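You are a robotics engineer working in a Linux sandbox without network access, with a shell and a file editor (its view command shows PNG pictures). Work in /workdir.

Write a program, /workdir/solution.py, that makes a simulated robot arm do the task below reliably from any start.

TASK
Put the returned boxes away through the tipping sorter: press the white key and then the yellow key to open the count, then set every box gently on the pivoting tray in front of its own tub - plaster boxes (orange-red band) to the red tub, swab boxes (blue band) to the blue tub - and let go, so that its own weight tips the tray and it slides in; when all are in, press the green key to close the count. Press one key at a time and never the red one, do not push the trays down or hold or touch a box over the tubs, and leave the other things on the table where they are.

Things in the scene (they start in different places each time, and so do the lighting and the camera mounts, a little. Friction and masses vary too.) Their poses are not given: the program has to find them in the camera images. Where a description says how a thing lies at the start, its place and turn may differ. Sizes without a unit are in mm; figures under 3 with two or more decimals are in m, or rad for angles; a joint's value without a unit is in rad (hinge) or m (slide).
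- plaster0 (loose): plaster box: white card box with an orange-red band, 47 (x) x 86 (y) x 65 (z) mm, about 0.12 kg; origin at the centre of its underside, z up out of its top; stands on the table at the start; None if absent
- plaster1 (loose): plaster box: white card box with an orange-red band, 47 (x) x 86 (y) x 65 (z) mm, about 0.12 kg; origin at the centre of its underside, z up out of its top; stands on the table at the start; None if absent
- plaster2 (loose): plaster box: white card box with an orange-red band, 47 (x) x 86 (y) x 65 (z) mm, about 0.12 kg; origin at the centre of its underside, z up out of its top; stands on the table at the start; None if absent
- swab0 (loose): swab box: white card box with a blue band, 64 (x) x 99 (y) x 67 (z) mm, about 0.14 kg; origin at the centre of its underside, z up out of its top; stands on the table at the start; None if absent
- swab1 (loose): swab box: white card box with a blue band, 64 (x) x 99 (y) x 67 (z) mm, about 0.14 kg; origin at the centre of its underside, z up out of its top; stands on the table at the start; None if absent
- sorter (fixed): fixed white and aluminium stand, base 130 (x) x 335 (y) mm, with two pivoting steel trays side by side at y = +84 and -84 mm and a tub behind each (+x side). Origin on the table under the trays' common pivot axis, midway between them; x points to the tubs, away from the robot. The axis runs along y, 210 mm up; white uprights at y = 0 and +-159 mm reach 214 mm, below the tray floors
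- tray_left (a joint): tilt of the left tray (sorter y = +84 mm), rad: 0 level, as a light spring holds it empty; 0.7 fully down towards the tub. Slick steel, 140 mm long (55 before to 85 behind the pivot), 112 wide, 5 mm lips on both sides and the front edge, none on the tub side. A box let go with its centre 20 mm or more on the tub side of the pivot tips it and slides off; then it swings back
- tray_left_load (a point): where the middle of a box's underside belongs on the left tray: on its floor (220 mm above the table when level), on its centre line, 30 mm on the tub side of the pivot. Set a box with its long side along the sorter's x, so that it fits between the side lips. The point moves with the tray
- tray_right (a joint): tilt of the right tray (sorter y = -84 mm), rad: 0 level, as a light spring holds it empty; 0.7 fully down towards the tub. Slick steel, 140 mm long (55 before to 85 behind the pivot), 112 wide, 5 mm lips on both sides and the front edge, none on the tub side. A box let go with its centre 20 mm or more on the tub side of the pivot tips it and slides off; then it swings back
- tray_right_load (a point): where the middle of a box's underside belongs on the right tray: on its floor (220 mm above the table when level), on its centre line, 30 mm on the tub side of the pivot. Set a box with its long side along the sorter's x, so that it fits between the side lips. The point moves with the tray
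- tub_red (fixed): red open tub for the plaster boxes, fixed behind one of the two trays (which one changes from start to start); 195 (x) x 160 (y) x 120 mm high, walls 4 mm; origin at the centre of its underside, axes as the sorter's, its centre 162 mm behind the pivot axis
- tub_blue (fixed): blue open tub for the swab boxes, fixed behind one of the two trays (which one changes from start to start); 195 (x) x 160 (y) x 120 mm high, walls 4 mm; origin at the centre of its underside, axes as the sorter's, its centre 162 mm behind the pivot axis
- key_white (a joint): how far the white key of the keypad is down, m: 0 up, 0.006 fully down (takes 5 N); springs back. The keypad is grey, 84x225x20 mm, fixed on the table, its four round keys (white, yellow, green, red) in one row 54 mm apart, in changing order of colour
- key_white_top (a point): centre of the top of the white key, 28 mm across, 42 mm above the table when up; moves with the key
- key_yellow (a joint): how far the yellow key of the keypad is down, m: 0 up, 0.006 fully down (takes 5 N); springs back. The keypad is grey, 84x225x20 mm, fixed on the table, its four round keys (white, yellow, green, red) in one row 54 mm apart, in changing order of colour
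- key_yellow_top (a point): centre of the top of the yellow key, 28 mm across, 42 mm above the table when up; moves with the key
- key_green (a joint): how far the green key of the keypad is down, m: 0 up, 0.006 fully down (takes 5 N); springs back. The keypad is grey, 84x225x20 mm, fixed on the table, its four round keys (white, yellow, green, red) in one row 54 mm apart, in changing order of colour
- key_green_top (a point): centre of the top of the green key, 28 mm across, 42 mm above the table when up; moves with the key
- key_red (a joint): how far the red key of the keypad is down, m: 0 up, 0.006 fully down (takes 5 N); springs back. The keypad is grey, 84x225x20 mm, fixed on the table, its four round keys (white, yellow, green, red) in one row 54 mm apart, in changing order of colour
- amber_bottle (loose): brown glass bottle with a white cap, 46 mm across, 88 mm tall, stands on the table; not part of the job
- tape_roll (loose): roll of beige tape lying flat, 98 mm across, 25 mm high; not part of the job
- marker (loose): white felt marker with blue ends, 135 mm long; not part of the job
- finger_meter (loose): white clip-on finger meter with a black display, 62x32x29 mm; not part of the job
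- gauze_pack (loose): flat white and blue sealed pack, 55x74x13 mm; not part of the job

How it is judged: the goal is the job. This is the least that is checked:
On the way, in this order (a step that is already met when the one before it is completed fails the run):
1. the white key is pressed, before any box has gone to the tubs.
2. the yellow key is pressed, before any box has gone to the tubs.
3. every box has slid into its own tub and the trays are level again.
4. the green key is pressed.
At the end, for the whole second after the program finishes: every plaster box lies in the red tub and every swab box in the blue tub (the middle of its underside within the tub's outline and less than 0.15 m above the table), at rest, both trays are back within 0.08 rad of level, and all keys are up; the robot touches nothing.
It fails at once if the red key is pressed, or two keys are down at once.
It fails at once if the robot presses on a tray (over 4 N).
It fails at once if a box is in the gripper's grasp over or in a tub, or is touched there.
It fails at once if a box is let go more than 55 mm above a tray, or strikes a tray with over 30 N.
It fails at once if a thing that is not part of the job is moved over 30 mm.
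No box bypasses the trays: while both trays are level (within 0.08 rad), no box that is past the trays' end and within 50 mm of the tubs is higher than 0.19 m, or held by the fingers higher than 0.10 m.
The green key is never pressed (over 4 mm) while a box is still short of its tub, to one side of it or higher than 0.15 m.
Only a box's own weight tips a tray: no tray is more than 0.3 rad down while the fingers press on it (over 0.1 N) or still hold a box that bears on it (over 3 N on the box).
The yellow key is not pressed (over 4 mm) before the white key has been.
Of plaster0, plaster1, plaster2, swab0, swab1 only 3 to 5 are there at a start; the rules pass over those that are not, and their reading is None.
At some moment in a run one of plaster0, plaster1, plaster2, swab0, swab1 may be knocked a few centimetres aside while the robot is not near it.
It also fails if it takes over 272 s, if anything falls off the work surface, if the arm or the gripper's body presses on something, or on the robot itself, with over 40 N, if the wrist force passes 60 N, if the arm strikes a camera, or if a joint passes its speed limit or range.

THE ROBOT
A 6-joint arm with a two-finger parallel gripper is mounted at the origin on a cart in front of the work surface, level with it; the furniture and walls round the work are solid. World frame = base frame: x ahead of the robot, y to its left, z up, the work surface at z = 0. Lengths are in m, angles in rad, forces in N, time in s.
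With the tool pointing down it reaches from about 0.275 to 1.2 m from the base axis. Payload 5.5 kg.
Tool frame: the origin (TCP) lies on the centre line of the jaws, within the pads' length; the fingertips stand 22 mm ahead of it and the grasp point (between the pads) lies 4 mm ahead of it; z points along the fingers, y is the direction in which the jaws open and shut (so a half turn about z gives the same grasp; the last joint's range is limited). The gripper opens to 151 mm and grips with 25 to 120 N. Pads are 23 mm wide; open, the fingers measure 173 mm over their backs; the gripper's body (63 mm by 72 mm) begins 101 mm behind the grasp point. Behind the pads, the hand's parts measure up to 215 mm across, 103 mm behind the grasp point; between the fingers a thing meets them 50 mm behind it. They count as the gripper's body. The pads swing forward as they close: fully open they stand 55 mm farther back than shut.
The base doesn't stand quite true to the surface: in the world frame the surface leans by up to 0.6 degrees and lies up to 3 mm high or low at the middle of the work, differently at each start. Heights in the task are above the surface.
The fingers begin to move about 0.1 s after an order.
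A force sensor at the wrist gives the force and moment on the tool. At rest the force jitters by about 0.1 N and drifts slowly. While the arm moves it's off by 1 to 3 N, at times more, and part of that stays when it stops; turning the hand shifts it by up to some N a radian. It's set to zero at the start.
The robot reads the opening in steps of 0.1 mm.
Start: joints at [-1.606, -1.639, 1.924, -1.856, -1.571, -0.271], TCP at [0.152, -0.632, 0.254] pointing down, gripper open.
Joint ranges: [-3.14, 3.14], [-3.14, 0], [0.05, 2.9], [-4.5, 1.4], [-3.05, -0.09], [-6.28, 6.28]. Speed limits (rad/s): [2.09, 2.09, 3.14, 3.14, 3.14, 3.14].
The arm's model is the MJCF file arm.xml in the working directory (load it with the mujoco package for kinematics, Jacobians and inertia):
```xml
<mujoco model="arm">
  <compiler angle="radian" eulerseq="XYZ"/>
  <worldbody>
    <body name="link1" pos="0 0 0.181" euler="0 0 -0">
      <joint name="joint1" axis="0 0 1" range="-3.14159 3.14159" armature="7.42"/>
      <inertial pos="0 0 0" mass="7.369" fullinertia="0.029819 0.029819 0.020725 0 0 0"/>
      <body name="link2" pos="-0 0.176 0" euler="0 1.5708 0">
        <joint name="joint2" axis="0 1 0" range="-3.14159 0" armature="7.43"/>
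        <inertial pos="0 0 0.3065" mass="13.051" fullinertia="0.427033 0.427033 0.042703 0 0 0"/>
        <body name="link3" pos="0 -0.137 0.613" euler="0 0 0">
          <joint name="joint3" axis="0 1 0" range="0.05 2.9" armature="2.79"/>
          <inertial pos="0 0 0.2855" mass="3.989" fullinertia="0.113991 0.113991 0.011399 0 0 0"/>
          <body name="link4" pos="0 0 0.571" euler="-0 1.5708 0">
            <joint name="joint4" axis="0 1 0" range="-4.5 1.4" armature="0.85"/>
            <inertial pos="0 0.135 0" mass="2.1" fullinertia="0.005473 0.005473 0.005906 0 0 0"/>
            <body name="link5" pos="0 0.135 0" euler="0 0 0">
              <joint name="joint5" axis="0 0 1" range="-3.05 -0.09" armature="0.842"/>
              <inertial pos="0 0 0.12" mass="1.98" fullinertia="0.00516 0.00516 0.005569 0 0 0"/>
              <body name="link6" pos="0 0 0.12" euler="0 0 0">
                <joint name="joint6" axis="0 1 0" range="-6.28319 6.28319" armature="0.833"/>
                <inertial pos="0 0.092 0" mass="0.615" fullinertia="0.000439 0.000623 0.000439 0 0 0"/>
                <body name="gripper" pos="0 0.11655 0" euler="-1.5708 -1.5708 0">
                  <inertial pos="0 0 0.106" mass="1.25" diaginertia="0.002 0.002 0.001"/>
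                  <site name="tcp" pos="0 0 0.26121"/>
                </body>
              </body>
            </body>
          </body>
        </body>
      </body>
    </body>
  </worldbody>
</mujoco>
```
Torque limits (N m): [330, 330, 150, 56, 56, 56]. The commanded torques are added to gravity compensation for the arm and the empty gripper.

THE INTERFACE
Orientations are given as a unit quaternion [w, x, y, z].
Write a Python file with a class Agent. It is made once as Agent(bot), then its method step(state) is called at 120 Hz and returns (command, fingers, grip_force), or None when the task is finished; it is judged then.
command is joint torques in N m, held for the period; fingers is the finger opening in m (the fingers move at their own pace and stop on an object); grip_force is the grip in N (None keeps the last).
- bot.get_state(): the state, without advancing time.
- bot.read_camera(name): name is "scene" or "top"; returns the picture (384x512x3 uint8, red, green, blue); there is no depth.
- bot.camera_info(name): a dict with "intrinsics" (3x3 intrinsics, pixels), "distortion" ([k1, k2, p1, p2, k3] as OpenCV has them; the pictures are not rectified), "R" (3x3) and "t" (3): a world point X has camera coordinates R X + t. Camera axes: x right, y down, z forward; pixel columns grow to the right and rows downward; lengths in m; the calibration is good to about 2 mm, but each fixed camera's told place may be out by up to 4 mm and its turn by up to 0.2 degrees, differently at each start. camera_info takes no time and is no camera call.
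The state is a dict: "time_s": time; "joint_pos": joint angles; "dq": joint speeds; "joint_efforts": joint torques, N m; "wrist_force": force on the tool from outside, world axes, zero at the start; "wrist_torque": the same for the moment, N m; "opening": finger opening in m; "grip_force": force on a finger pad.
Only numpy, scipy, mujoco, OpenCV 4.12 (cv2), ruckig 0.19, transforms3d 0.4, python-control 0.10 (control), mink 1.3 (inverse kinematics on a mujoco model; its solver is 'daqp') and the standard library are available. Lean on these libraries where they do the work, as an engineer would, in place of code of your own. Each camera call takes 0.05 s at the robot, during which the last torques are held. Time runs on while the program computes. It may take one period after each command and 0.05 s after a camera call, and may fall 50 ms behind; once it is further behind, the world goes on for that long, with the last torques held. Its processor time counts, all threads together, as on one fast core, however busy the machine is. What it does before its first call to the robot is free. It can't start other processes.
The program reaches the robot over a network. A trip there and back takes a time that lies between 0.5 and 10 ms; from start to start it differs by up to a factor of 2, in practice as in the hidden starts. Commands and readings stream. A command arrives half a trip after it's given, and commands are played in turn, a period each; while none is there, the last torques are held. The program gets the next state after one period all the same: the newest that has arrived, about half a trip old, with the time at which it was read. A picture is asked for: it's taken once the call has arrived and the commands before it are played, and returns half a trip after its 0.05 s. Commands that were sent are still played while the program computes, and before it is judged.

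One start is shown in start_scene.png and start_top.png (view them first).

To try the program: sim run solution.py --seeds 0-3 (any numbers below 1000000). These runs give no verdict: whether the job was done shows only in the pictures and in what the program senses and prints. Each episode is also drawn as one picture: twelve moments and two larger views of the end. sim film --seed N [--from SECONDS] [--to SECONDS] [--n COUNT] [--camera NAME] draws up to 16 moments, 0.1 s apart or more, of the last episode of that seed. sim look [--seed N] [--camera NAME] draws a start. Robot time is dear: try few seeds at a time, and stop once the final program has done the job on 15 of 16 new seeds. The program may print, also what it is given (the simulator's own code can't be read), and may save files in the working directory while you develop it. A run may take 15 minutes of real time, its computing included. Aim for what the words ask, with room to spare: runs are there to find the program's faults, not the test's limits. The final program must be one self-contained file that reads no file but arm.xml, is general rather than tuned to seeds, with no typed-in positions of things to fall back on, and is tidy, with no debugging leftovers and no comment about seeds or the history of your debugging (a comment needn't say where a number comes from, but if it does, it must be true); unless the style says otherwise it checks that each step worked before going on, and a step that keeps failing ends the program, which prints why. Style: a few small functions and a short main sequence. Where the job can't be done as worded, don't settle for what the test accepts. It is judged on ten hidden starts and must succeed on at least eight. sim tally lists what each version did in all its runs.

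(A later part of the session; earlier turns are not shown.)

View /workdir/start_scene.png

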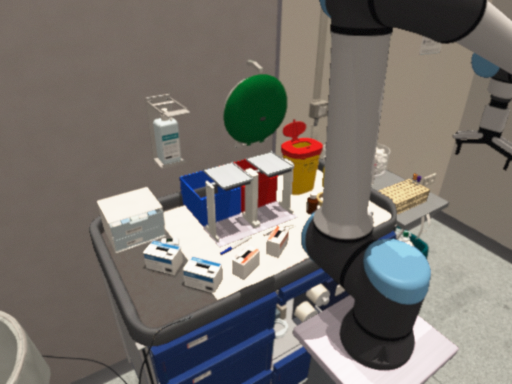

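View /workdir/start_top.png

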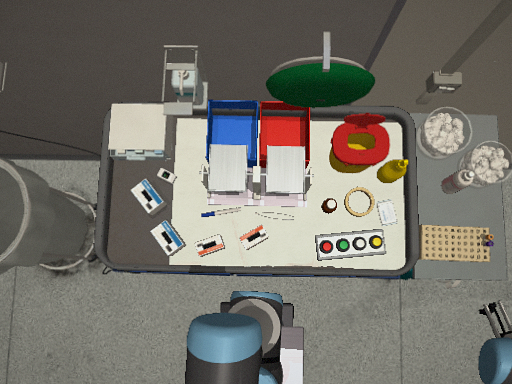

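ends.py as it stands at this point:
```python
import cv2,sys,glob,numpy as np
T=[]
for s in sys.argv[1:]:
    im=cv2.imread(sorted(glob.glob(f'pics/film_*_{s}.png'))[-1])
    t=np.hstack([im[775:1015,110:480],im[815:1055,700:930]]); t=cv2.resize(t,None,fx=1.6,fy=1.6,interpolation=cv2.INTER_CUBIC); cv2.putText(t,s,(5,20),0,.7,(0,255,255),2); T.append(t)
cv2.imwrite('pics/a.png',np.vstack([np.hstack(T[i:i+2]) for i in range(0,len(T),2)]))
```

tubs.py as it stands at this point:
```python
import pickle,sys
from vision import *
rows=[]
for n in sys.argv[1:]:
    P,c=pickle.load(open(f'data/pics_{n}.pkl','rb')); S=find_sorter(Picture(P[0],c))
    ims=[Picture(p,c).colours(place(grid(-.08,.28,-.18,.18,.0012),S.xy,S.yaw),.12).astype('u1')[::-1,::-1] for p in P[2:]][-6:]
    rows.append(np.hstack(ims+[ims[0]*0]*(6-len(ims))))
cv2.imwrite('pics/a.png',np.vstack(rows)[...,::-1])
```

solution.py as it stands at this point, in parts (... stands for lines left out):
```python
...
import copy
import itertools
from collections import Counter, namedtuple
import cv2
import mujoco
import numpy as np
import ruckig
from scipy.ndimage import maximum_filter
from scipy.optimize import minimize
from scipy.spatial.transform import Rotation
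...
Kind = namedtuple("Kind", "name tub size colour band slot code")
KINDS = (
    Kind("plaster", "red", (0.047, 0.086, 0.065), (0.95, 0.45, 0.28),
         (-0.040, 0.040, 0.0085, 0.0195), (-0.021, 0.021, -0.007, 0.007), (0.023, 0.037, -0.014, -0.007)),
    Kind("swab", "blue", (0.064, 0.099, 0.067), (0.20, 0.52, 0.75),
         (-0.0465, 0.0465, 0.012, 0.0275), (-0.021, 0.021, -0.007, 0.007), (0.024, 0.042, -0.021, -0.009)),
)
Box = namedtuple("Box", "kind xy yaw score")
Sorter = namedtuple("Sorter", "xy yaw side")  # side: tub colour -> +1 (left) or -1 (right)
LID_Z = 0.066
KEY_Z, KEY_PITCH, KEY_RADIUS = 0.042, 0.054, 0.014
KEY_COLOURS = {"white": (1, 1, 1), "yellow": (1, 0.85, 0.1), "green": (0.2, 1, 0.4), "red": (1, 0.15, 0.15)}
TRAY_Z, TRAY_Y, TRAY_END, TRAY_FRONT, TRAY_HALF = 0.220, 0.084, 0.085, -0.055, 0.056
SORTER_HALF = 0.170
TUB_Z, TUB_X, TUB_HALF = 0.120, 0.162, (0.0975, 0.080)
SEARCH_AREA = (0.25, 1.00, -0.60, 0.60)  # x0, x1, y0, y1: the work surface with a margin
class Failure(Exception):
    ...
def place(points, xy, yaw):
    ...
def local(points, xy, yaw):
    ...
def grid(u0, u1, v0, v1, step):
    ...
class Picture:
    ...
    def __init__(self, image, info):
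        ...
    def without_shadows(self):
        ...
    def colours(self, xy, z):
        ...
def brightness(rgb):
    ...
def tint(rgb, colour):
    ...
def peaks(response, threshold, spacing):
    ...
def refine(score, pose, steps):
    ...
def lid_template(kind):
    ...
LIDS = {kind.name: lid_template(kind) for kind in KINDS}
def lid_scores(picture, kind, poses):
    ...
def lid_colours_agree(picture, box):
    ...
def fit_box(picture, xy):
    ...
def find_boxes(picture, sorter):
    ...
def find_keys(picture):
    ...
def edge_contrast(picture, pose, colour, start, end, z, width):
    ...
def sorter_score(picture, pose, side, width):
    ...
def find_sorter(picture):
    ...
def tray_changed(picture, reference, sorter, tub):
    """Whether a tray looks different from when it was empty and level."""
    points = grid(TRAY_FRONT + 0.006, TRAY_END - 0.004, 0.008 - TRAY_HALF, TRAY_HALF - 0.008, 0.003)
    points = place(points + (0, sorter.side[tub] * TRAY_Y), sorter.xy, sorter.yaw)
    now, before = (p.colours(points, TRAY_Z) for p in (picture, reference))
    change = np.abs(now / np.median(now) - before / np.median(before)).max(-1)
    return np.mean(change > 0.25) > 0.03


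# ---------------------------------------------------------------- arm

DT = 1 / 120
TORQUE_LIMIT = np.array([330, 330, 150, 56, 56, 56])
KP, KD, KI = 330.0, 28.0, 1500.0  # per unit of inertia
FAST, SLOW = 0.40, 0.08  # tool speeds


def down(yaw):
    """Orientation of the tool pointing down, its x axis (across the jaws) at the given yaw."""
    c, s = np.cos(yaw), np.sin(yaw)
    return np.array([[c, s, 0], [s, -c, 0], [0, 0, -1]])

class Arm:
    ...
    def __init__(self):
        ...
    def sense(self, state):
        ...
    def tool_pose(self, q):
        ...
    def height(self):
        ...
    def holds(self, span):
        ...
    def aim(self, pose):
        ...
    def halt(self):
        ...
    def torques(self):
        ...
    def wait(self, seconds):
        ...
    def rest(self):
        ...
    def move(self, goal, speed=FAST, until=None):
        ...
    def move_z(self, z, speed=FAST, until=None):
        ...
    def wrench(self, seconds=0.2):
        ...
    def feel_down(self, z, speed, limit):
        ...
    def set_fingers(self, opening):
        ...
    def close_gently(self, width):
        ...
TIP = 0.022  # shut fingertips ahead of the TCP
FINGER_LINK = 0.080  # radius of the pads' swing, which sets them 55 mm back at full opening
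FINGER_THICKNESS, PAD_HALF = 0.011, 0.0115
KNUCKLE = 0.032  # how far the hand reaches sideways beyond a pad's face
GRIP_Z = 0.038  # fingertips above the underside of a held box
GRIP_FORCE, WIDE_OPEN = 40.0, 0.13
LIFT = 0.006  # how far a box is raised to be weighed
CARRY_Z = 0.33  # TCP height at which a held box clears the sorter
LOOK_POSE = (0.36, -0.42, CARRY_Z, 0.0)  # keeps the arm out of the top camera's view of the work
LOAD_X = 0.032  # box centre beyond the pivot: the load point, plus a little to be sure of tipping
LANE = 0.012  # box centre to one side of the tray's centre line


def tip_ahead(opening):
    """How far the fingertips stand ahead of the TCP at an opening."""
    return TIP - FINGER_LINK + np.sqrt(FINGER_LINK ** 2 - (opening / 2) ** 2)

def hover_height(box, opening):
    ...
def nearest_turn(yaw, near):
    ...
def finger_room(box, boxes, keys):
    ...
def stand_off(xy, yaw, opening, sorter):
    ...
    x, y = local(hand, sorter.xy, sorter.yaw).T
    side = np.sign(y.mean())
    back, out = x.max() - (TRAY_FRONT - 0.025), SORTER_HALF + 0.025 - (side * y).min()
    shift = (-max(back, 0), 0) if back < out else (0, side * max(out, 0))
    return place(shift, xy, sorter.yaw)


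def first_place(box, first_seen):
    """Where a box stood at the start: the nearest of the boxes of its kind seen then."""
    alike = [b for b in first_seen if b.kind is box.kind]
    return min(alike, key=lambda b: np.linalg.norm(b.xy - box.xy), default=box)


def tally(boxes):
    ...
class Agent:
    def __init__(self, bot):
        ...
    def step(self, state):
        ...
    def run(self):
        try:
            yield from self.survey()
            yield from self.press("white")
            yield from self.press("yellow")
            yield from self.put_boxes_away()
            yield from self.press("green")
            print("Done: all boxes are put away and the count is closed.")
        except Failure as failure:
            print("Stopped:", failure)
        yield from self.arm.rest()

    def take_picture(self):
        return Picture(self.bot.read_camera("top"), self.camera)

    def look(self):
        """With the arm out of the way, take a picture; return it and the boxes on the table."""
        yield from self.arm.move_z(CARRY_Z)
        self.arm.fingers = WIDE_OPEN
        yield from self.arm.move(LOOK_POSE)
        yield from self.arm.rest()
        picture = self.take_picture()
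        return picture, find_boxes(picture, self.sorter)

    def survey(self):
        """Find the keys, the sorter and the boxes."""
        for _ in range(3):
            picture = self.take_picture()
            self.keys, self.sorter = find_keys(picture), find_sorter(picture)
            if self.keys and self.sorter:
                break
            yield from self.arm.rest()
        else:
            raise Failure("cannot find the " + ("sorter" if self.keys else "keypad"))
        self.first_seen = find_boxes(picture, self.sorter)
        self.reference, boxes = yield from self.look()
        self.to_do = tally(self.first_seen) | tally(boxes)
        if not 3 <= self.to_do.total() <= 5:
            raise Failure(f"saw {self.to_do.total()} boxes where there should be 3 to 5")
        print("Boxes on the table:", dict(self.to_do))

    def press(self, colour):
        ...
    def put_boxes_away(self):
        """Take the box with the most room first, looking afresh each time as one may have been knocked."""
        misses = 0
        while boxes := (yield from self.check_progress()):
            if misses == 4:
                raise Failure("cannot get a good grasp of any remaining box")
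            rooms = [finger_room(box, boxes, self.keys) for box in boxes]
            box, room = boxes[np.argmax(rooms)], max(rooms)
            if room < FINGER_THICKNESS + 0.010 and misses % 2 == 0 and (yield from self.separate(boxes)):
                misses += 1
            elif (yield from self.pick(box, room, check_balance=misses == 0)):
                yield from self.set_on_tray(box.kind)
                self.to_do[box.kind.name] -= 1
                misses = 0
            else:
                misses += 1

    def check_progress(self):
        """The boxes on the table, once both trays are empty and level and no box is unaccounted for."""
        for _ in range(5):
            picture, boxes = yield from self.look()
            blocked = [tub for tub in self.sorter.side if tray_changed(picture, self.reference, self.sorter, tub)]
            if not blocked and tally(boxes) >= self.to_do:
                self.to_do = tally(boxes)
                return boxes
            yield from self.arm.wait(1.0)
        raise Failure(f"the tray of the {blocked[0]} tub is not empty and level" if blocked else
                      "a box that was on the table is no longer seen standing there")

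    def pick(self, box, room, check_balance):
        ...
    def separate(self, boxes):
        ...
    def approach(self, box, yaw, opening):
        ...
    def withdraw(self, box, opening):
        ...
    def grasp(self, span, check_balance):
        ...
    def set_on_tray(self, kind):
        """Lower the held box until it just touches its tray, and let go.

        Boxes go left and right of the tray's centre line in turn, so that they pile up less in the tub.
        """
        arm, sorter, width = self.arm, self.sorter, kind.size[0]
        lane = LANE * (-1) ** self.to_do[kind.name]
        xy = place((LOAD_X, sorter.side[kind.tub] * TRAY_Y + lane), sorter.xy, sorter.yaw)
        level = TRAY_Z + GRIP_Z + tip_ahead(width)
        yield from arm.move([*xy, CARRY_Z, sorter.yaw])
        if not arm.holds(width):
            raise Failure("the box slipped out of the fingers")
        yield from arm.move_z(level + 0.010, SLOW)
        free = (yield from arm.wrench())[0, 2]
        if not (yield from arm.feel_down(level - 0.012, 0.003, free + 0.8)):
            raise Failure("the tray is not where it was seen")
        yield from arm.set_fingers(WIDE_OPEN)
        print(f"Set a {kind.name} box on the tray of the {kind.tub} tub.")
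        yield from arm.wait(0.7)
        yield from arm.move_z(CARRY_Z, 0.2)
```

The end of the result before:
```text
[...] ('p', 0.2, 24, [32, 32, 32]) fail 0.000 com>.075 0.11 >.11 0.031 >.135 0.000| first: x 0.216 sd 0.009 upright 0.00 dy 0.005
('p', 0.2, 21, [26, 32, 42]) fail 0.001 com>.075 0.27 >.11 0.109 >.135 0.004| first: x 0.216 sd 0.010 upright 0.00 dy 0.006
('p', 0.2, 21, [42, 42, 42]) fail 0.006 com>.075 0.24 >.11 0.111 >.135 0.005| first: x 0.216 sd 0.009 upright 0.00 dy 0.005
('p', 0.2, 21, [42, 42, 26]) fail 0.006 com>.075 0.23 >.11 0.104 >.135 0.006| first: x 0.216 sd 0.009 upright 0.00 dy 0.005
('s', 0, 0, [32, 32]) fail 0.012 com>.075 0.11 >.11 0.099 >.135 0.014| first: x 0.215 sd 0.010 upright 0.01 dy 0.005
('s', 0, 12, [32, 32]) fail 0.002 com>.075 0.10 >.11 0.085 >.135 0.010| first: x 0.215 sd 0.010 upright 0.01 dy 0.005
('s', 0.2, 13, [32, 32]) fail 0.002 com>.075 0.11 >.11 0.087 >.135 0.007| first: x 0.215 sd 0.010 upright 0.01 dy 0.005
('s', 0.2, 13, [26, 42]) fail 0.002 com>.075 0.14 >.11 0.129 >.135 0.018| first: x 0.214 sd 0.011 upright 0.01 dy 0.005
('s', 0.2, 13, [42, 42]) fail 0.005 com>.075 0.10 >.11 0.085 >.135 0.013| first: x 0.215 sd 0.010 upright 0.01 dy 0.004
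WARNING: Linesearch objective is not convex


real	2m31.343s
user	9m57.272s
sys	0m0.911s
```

```bash
cd /workdir; cp solution.py old/v1.py; python - <<'E'
s=open('solution.py').read()
s=s.replace('''    return np.mean(change > 0.25) > 0.03
''','''    return np.mean(change > 0.25) > 0.03


def tub_tint(picture, sorter, tub, points, z):
    """How strongly a tub's colour shows at points given from the middle of its tray's pivot."""
    points = place(points + (0, sorter.side[tub] * TRAY_Y), sorter.xy, sorter.yaw)
    return tint(picture.colours(points, z), tub)


def rim_covered(picture, reference, sorter, tub):
    """Whether something hides a stretch of a tub's rim that could be seen when it was empty."""
    near, far, half = TUB_X - 0.03, TUB_X + TUB_HALF[0] - 0.002, TUB_HALF[1] - 0.002
    rim = np.linspace([(near, half), (far, half), (far, -half)], [(far, half), (far, -half), (near, -half)], 50)
    now, before = (tub_tint(p, sorter, tub, rim, TUB_Z) for p in (picture, reference))
    return np.sum((before > 0.5) & (now < 0.15)) >= 8
''')
s=s.replace("LANE = 0.012  # box centre to one side of the tray's centre line","LIP_GAP = 0.011  # between a box and the nearer side of its tray\nLANDING = (0.13, 0.18)  # where a box comes down in its tub, beyond the pivot")
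s=s.replace('''def first_place(''','''def clearer_lane(picture, sorter, kind, turn):
    """Sideways place on the tray from which a box is least likely to land on another.

    When both sides of the tub look equally clear, they are used in turn.
    """
    half = kind.size[0] / 2
    lane = (TRAY_HALF - LIP_GAP - half) * (-1) ** turn
    this, other = (tub_tint(picture, sorter, kind.tub, grid(*LANDING, y - half, y + half, 0.003), LID_Z).mean()
                   for y in (lane, -lane))
    return -lane if other > this + 0.1 else lane


def first_place(''')
s=s.replace('''        """Lower the held box until it just touches its tray, and let go.

        Boxes go left and right of the tray's centre line in turn, so that they pile up less in the tub.
        """''','''        """Lower the held box until it just touches its tray, and let go."""''')
s=s.replace("lane = LANE * (-1) ** self.to_do[kind.name]","lane = clearer_lane(self.picture, sorter, kind, self.to_do[kind.name])")
s=s.replace('''take a picture; return it and the boxes on the table."""''','''take a new picture and return the boxes on the table."""''')
s=s.replace('''        picture = self.take_picture()
        return picture, find_boxes(picture, self.sorter)''','''        self.take_picture()
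        return find_boxes(self.picture, self.sorter)''')
s=s.replace('''        return Picture(self.bot.read_camera("top"), self.camera)''','''        self.picture = Picture(self.bot.read_camera("top"), self.camera)''')
s=s.replace('''            picture = self.take_picture()
            self.keys, self.sorter = find_keys(picture), find_sorter(picture)''','''            self.take_picture()
            self.keys, self.sorter = find_keys(self.picture), find_sorter(self.picture)''')
s=s.replace('''find_boxes(picture, self.sorter)
        self.reference, boxes = yield from self.look()
''','''find_boxes(self.picture, self.sorter)
        boxes = yield from self.look()
        self.reference = self.picture
''')
s=s.replace('''            picture, boxes = yield from self.look()
            blocked = [tub for tub in self.sorter.side if tray_changed(picture, self.reference, self.sorter, tub)]
''','''            boxes = yield from self.look()
            blocked = self.tubs_where(tray_changed)
''')
s=s.replace('''    def survey(self):''','''    def tubs_where(self, test):
        return [tub for tub in self.sorter.side if test(self.picture, self.reference, self.sorter, tub)]

    def survey(self):''')
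s=s.replace('''            else:
                misses += 1

''','''            else:
                misses += 1
        for tub in self.tubs_where(rim_covered):
            print(f"Warning: a box lies on or leans over the {tub} tub's rim, where the robot may not touch it.")

''')
s=s.replace("Done: all boxes are put away and the count is closed.","Done: every box has gone off its tray and the count is closed.")
open('solution.py','w').write(s)
import pickle; exec(s)
for n in ('507f0','64983','5f44e','4f5f0'):
    P,c=pickle.load(open(f'data/pics_{n}.pkl','rb')); P=[Picture(p,c) for p in P]; S=find_sorter(P[0])
    print(n,[[t[0] for t in S.side if rim_covered(p,P[1],S,t)] for p in P[2:]])
    print('   ',[[round(clearer_lane(p,S,k,0)*1e3) for k in KINDS] for p in P[2:]])
E
sim run solution.py --seeds 205 | grep -v -e Set -e Pressed;  sim run solution.py --seeds 300-306 | grep -v -e Set -e drawn; python ends.py 205 300 301 302 303 304 305 306
```

View /workdir/pics/a.png

```text
507f0 [[], [], [], [], [], []]
    [[22, 13], [22, 13], [22, 13], [22, 13], [22, -13], [22, -13]]
64983 [[], [], [], [], [], [], [], []]
    [[22, 13], [22, 13], [-22, 13], [-22, 13], [-22, 13], [-22, -13], [-22, -13], [22, -13]]
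5f44e [[], [], [], [], ['r'], ['r']]
    [[22, 13], [22, 13], [22, 13], [22, 13], [22, 13], [22, -13]]
4f5f0 [[], [], [], [], [], []]
    [[22, 13], [22, 13], [22, 13], [22, 13], [22, 13], [-22, 13]]
seed 205: stopped at 84.15 s: the arm or the gripper's body pressed on something with over 40 N (gripper body on gel_dispenser_c6) (84.15 s, 0.73 s of it while the program computed)
  peaks (forces smoothed over 0.04 s; joint_speed as a share of its limit): {'wrist_N': 72.03, 'joint_speed': 0.52}
  printed:
    Boxes on the table: {'plaster': 3, 'swab': 1}
seed 205 drawn, picture: /workdir/pics/film_61_205.png
1 run
seed 300: ran (134.24 s, 1.18 s of it while the program computed)
  peaks (forces smoothed over 0.04 s; joint_speed as a share of its limit): {'wrist_N': 10.83, 'joint_speed': 0.51}
  printed:
    Boxes on the table: {'plaster': 3, 'swab': 2}
    Pressed the white key (6.0 mm).
    Pressed the yellow key (6.0 mm).
    Pressed the green key (6.0 mm).
    Done: every box has gone off its tray and the count is closed.
seed 301: ran (113.94 s, 0.97 s of it while the program computed)
  peaks (forces smoothed over 0.04 s; joint_speed as a share of its limit): {'wrist_N': 11.55, 'joint_speed': 0.63}
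  printed:
    Boxes on the table: {'plaster': 3, 'swab': 1}
    Pressed the white key (6.1 mm).
    Pressed the yellow key (6.1 mm).
    Pressed the green key (6.0 mm).
    Done: every box has gone off its tray and the count is closed.
seed 302: ran (93.51 s, 1.29 s of it while the program computed)
  peaks (forces smoothed over 0.04 s; joint_speed as a share of its limit): {'wrist_N': 11.0, 'joint_speed': 0.6}
  printed:
    Boxes on the table: {'plaster': 2, 'swab': 1}
    Pressed the white key (6.0 mm).
    Pressed the yellow key (6.0 mm).
    Pressed the green key (6.0 mm).
    Done: every box has gone off its tray and the count is closed.
seed 303: ran (91.33 s, 0.55 s of it while the program computed)
  peaks (forces smoothed over 0.04 s; joint_speed as a share of its limit): {'wrist_N': 11.33, 'joint_speed': 0.66}
  printed:
    Boxes on the table: {'plaster': 3}
    Pressed the white key (6.0 mm).
    Pressed the yellow key (6.0 mm).
    Pressed the green key (6.0 mm).
    Done: every box has gone off its tray and the count is closed.
seed 304: ran (136.98 s, 0.64 s of it while the program computed)
  peaks (forces smoothed over 0.04 s; joint_speed as a share of its limit): {'wrist_N': 11.18, 'joint_speed': 0.69}
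  printed:
    Boxes on the table: {'plaster': 3, 'swab': 2}
    Pressed the white key (6.0 mm).
    Pressed the yellow key (6.1 mm).
    Pressed the green key (6.0 mm).
    Done: every box has gone off its tray and the count is closed.
seed 305: ran (139.73 s, 0.8 s of it while the program computed)
  peaks (forces smoothed over 0.04 s; joint_speed as a share of its limit): {'wrist_N': 11.38, 'joint_speed': 0.57}
  printed:
    Boxes on the table: {'plaster': 3, 'swab': 2}
    Pressed the white key (6.0 mm).
    Pressed the yellow key (6.1 mm).
    Pressed the green key (6.0 mm).
    Done: every box has gone off its tray and the count is closed.
seed 306: ran (91.47 s, 0.94 s of it while the program computed)
  peaks (forces smoothed over 0.04 s; joint_speed as a share of its limit): {'wrist_N': 11.03, 'joint_speed': 0.66}
  printed:
    Boxes on the table: {'plaster': 2, 'swab': 1}
    Pressed the white key (6.1 mm).
    Pressed the yellow key (5.9 mm).
    Warning: a box lies on or leans over the red tub's rim, where the robot may not touch it.
    Warning: a box lies on or leans over the blue tub's rim, where the robot may not touch it.
    Pressed the green key (6.0 mm).
    Done: every box has gone off its tray and the count is closed.
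7 run
```

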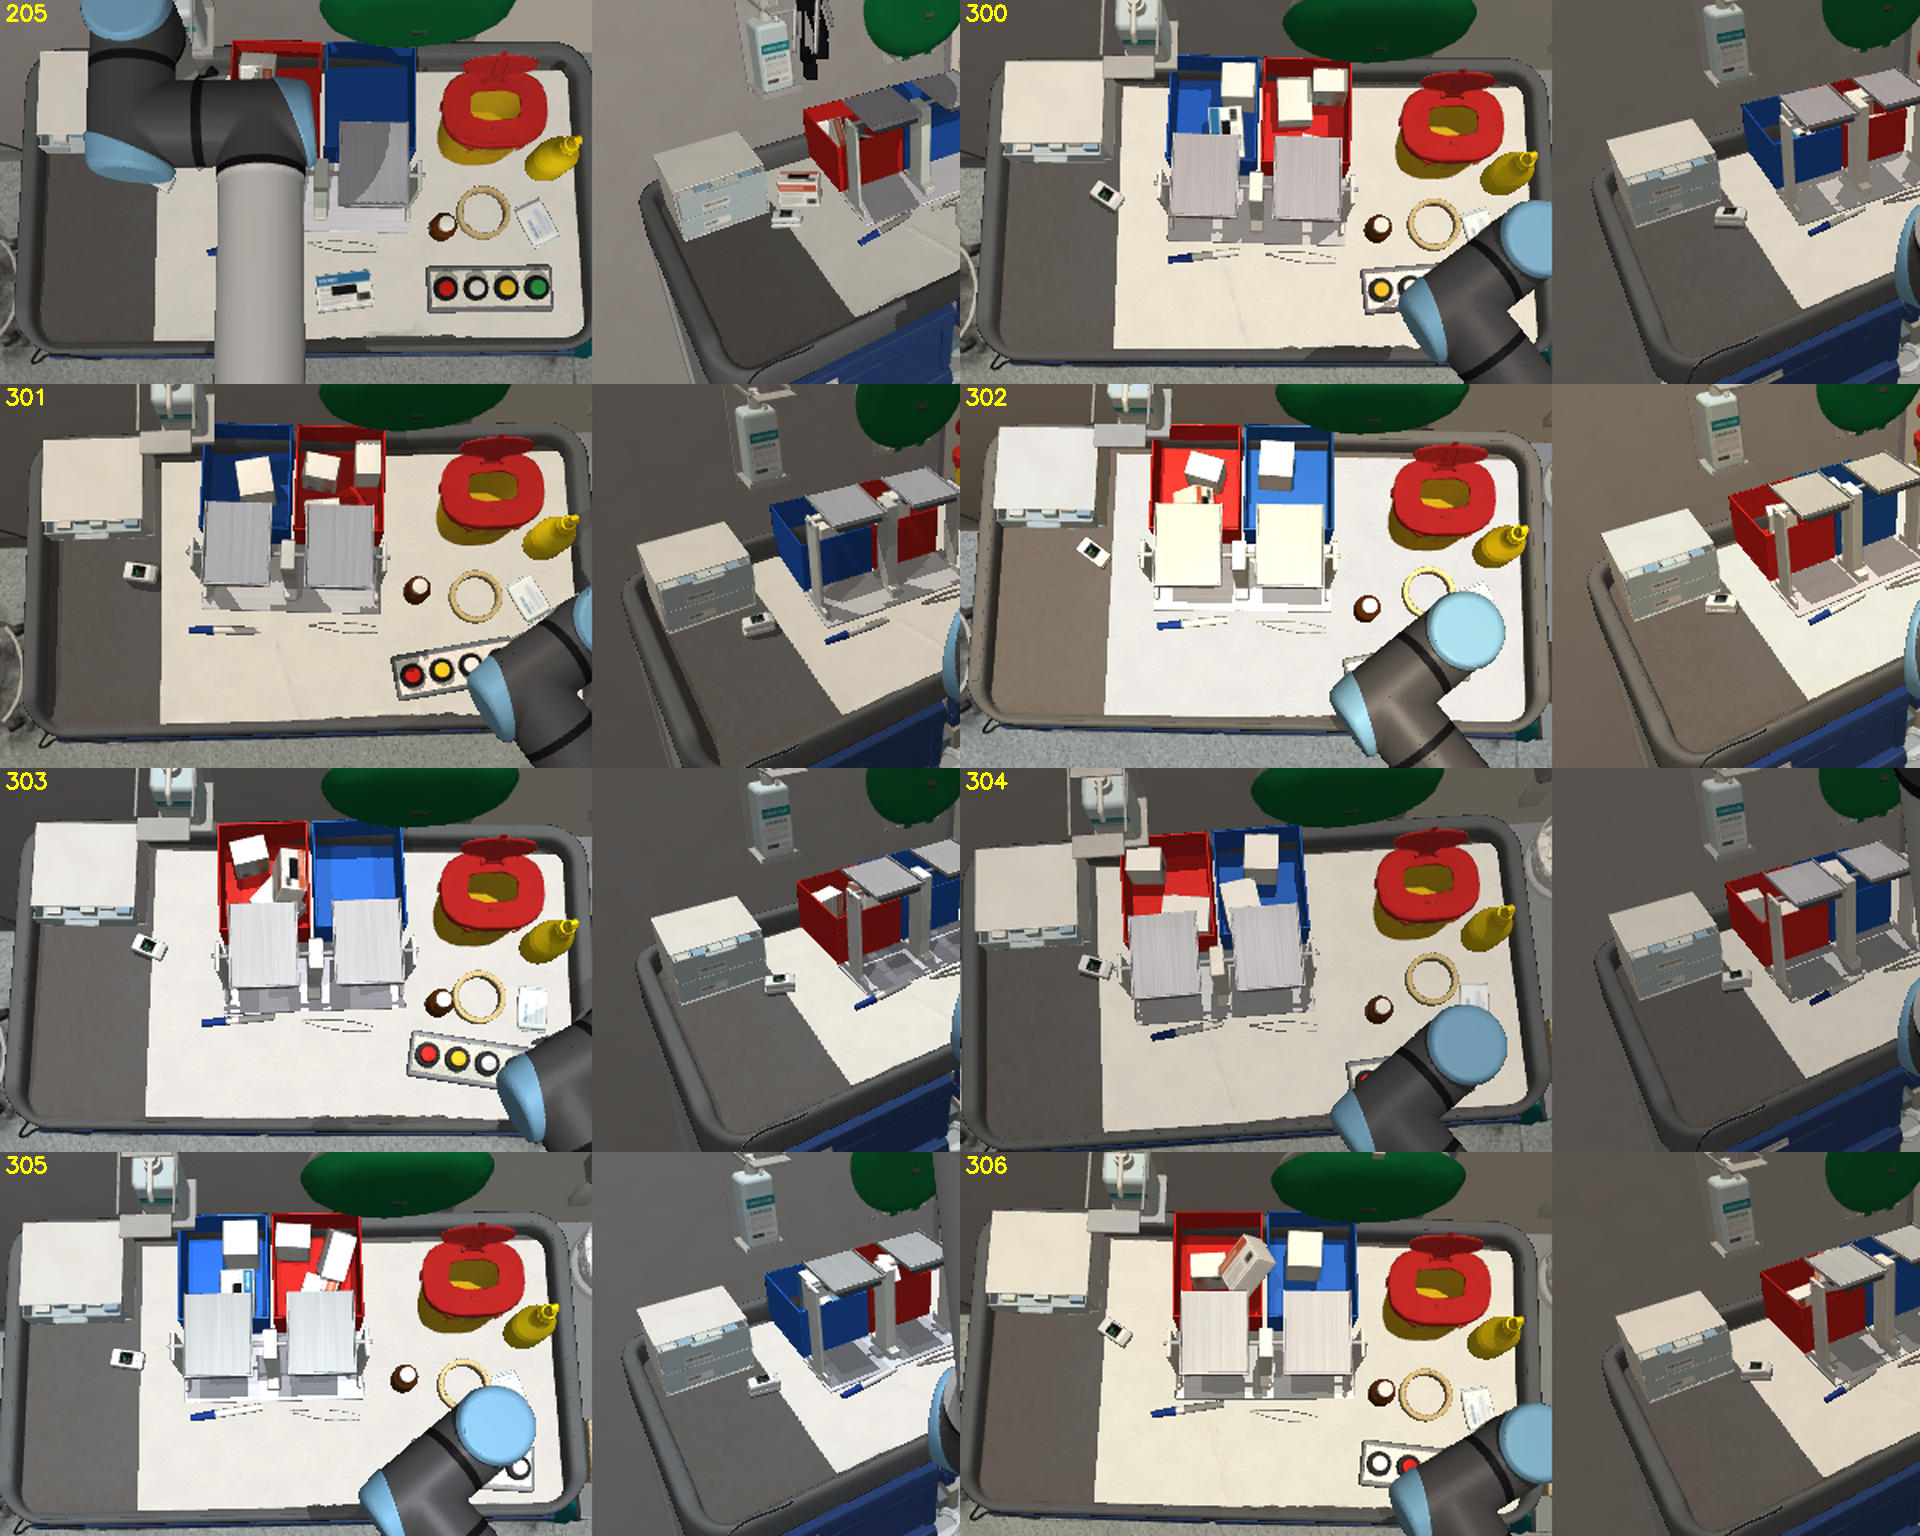

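```bash
cd /workdir; cat > drop.py <<'E'

import pickle
class Agent(Agent):
    frames=[]
    def set_on_tray(s,kind):
        a=s.arm; orig=a.set_fingers
        def rel(o):
            a.fingers=o; yield from a.wait(.16); F=[]
            for i in range(16):
                a.still=True; yield; a.still=False
                F.append(s.bot.read_camera('scene'))
            s.frames.append(F); pickle.dump(s.frames,open('/workdir/data/drop.pkl','wb'))
        a.set_fingers=rel
        yield from super().set_on_tray(kind)
        a.set_fingers=orig
        if len(s.frames)==3:
            yield from s.look(); raise Failure('enough')
E
cat solution.py drop.py > f1.py; sim film --seed 205 --from 78 --to 79.5 --n 16; sim run f1.py --seeds 205 | tail -4; python - <<'E'
import pickle,cv2,numpy as np
D=pickle.load(open('data/drop.pkl','rb'))
rows=[]
for F in D:
    T=[cv2.resize(f[125:235,165:255],None,fx=2.6,fy=2.6,interpolation=cv2.INTER_CUBIC) for f in F]
    rows+=[np.hstack(T[:8]),np.hstack(T[8:])]
cv2.imwrite('pics/a.png',np.vstack(rows)[...,::-1])
E
```

View /workdir/pics/a.png

View /workdir/pics/part_5_205.png

```text
picture: /workdir/pics/part_5_205.png
    Set a plaster box on the tray of the red tub.
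    Stopped: enough
seed 205 drawn, picture: /workdir/pics/film_69_205.png
1 run
```

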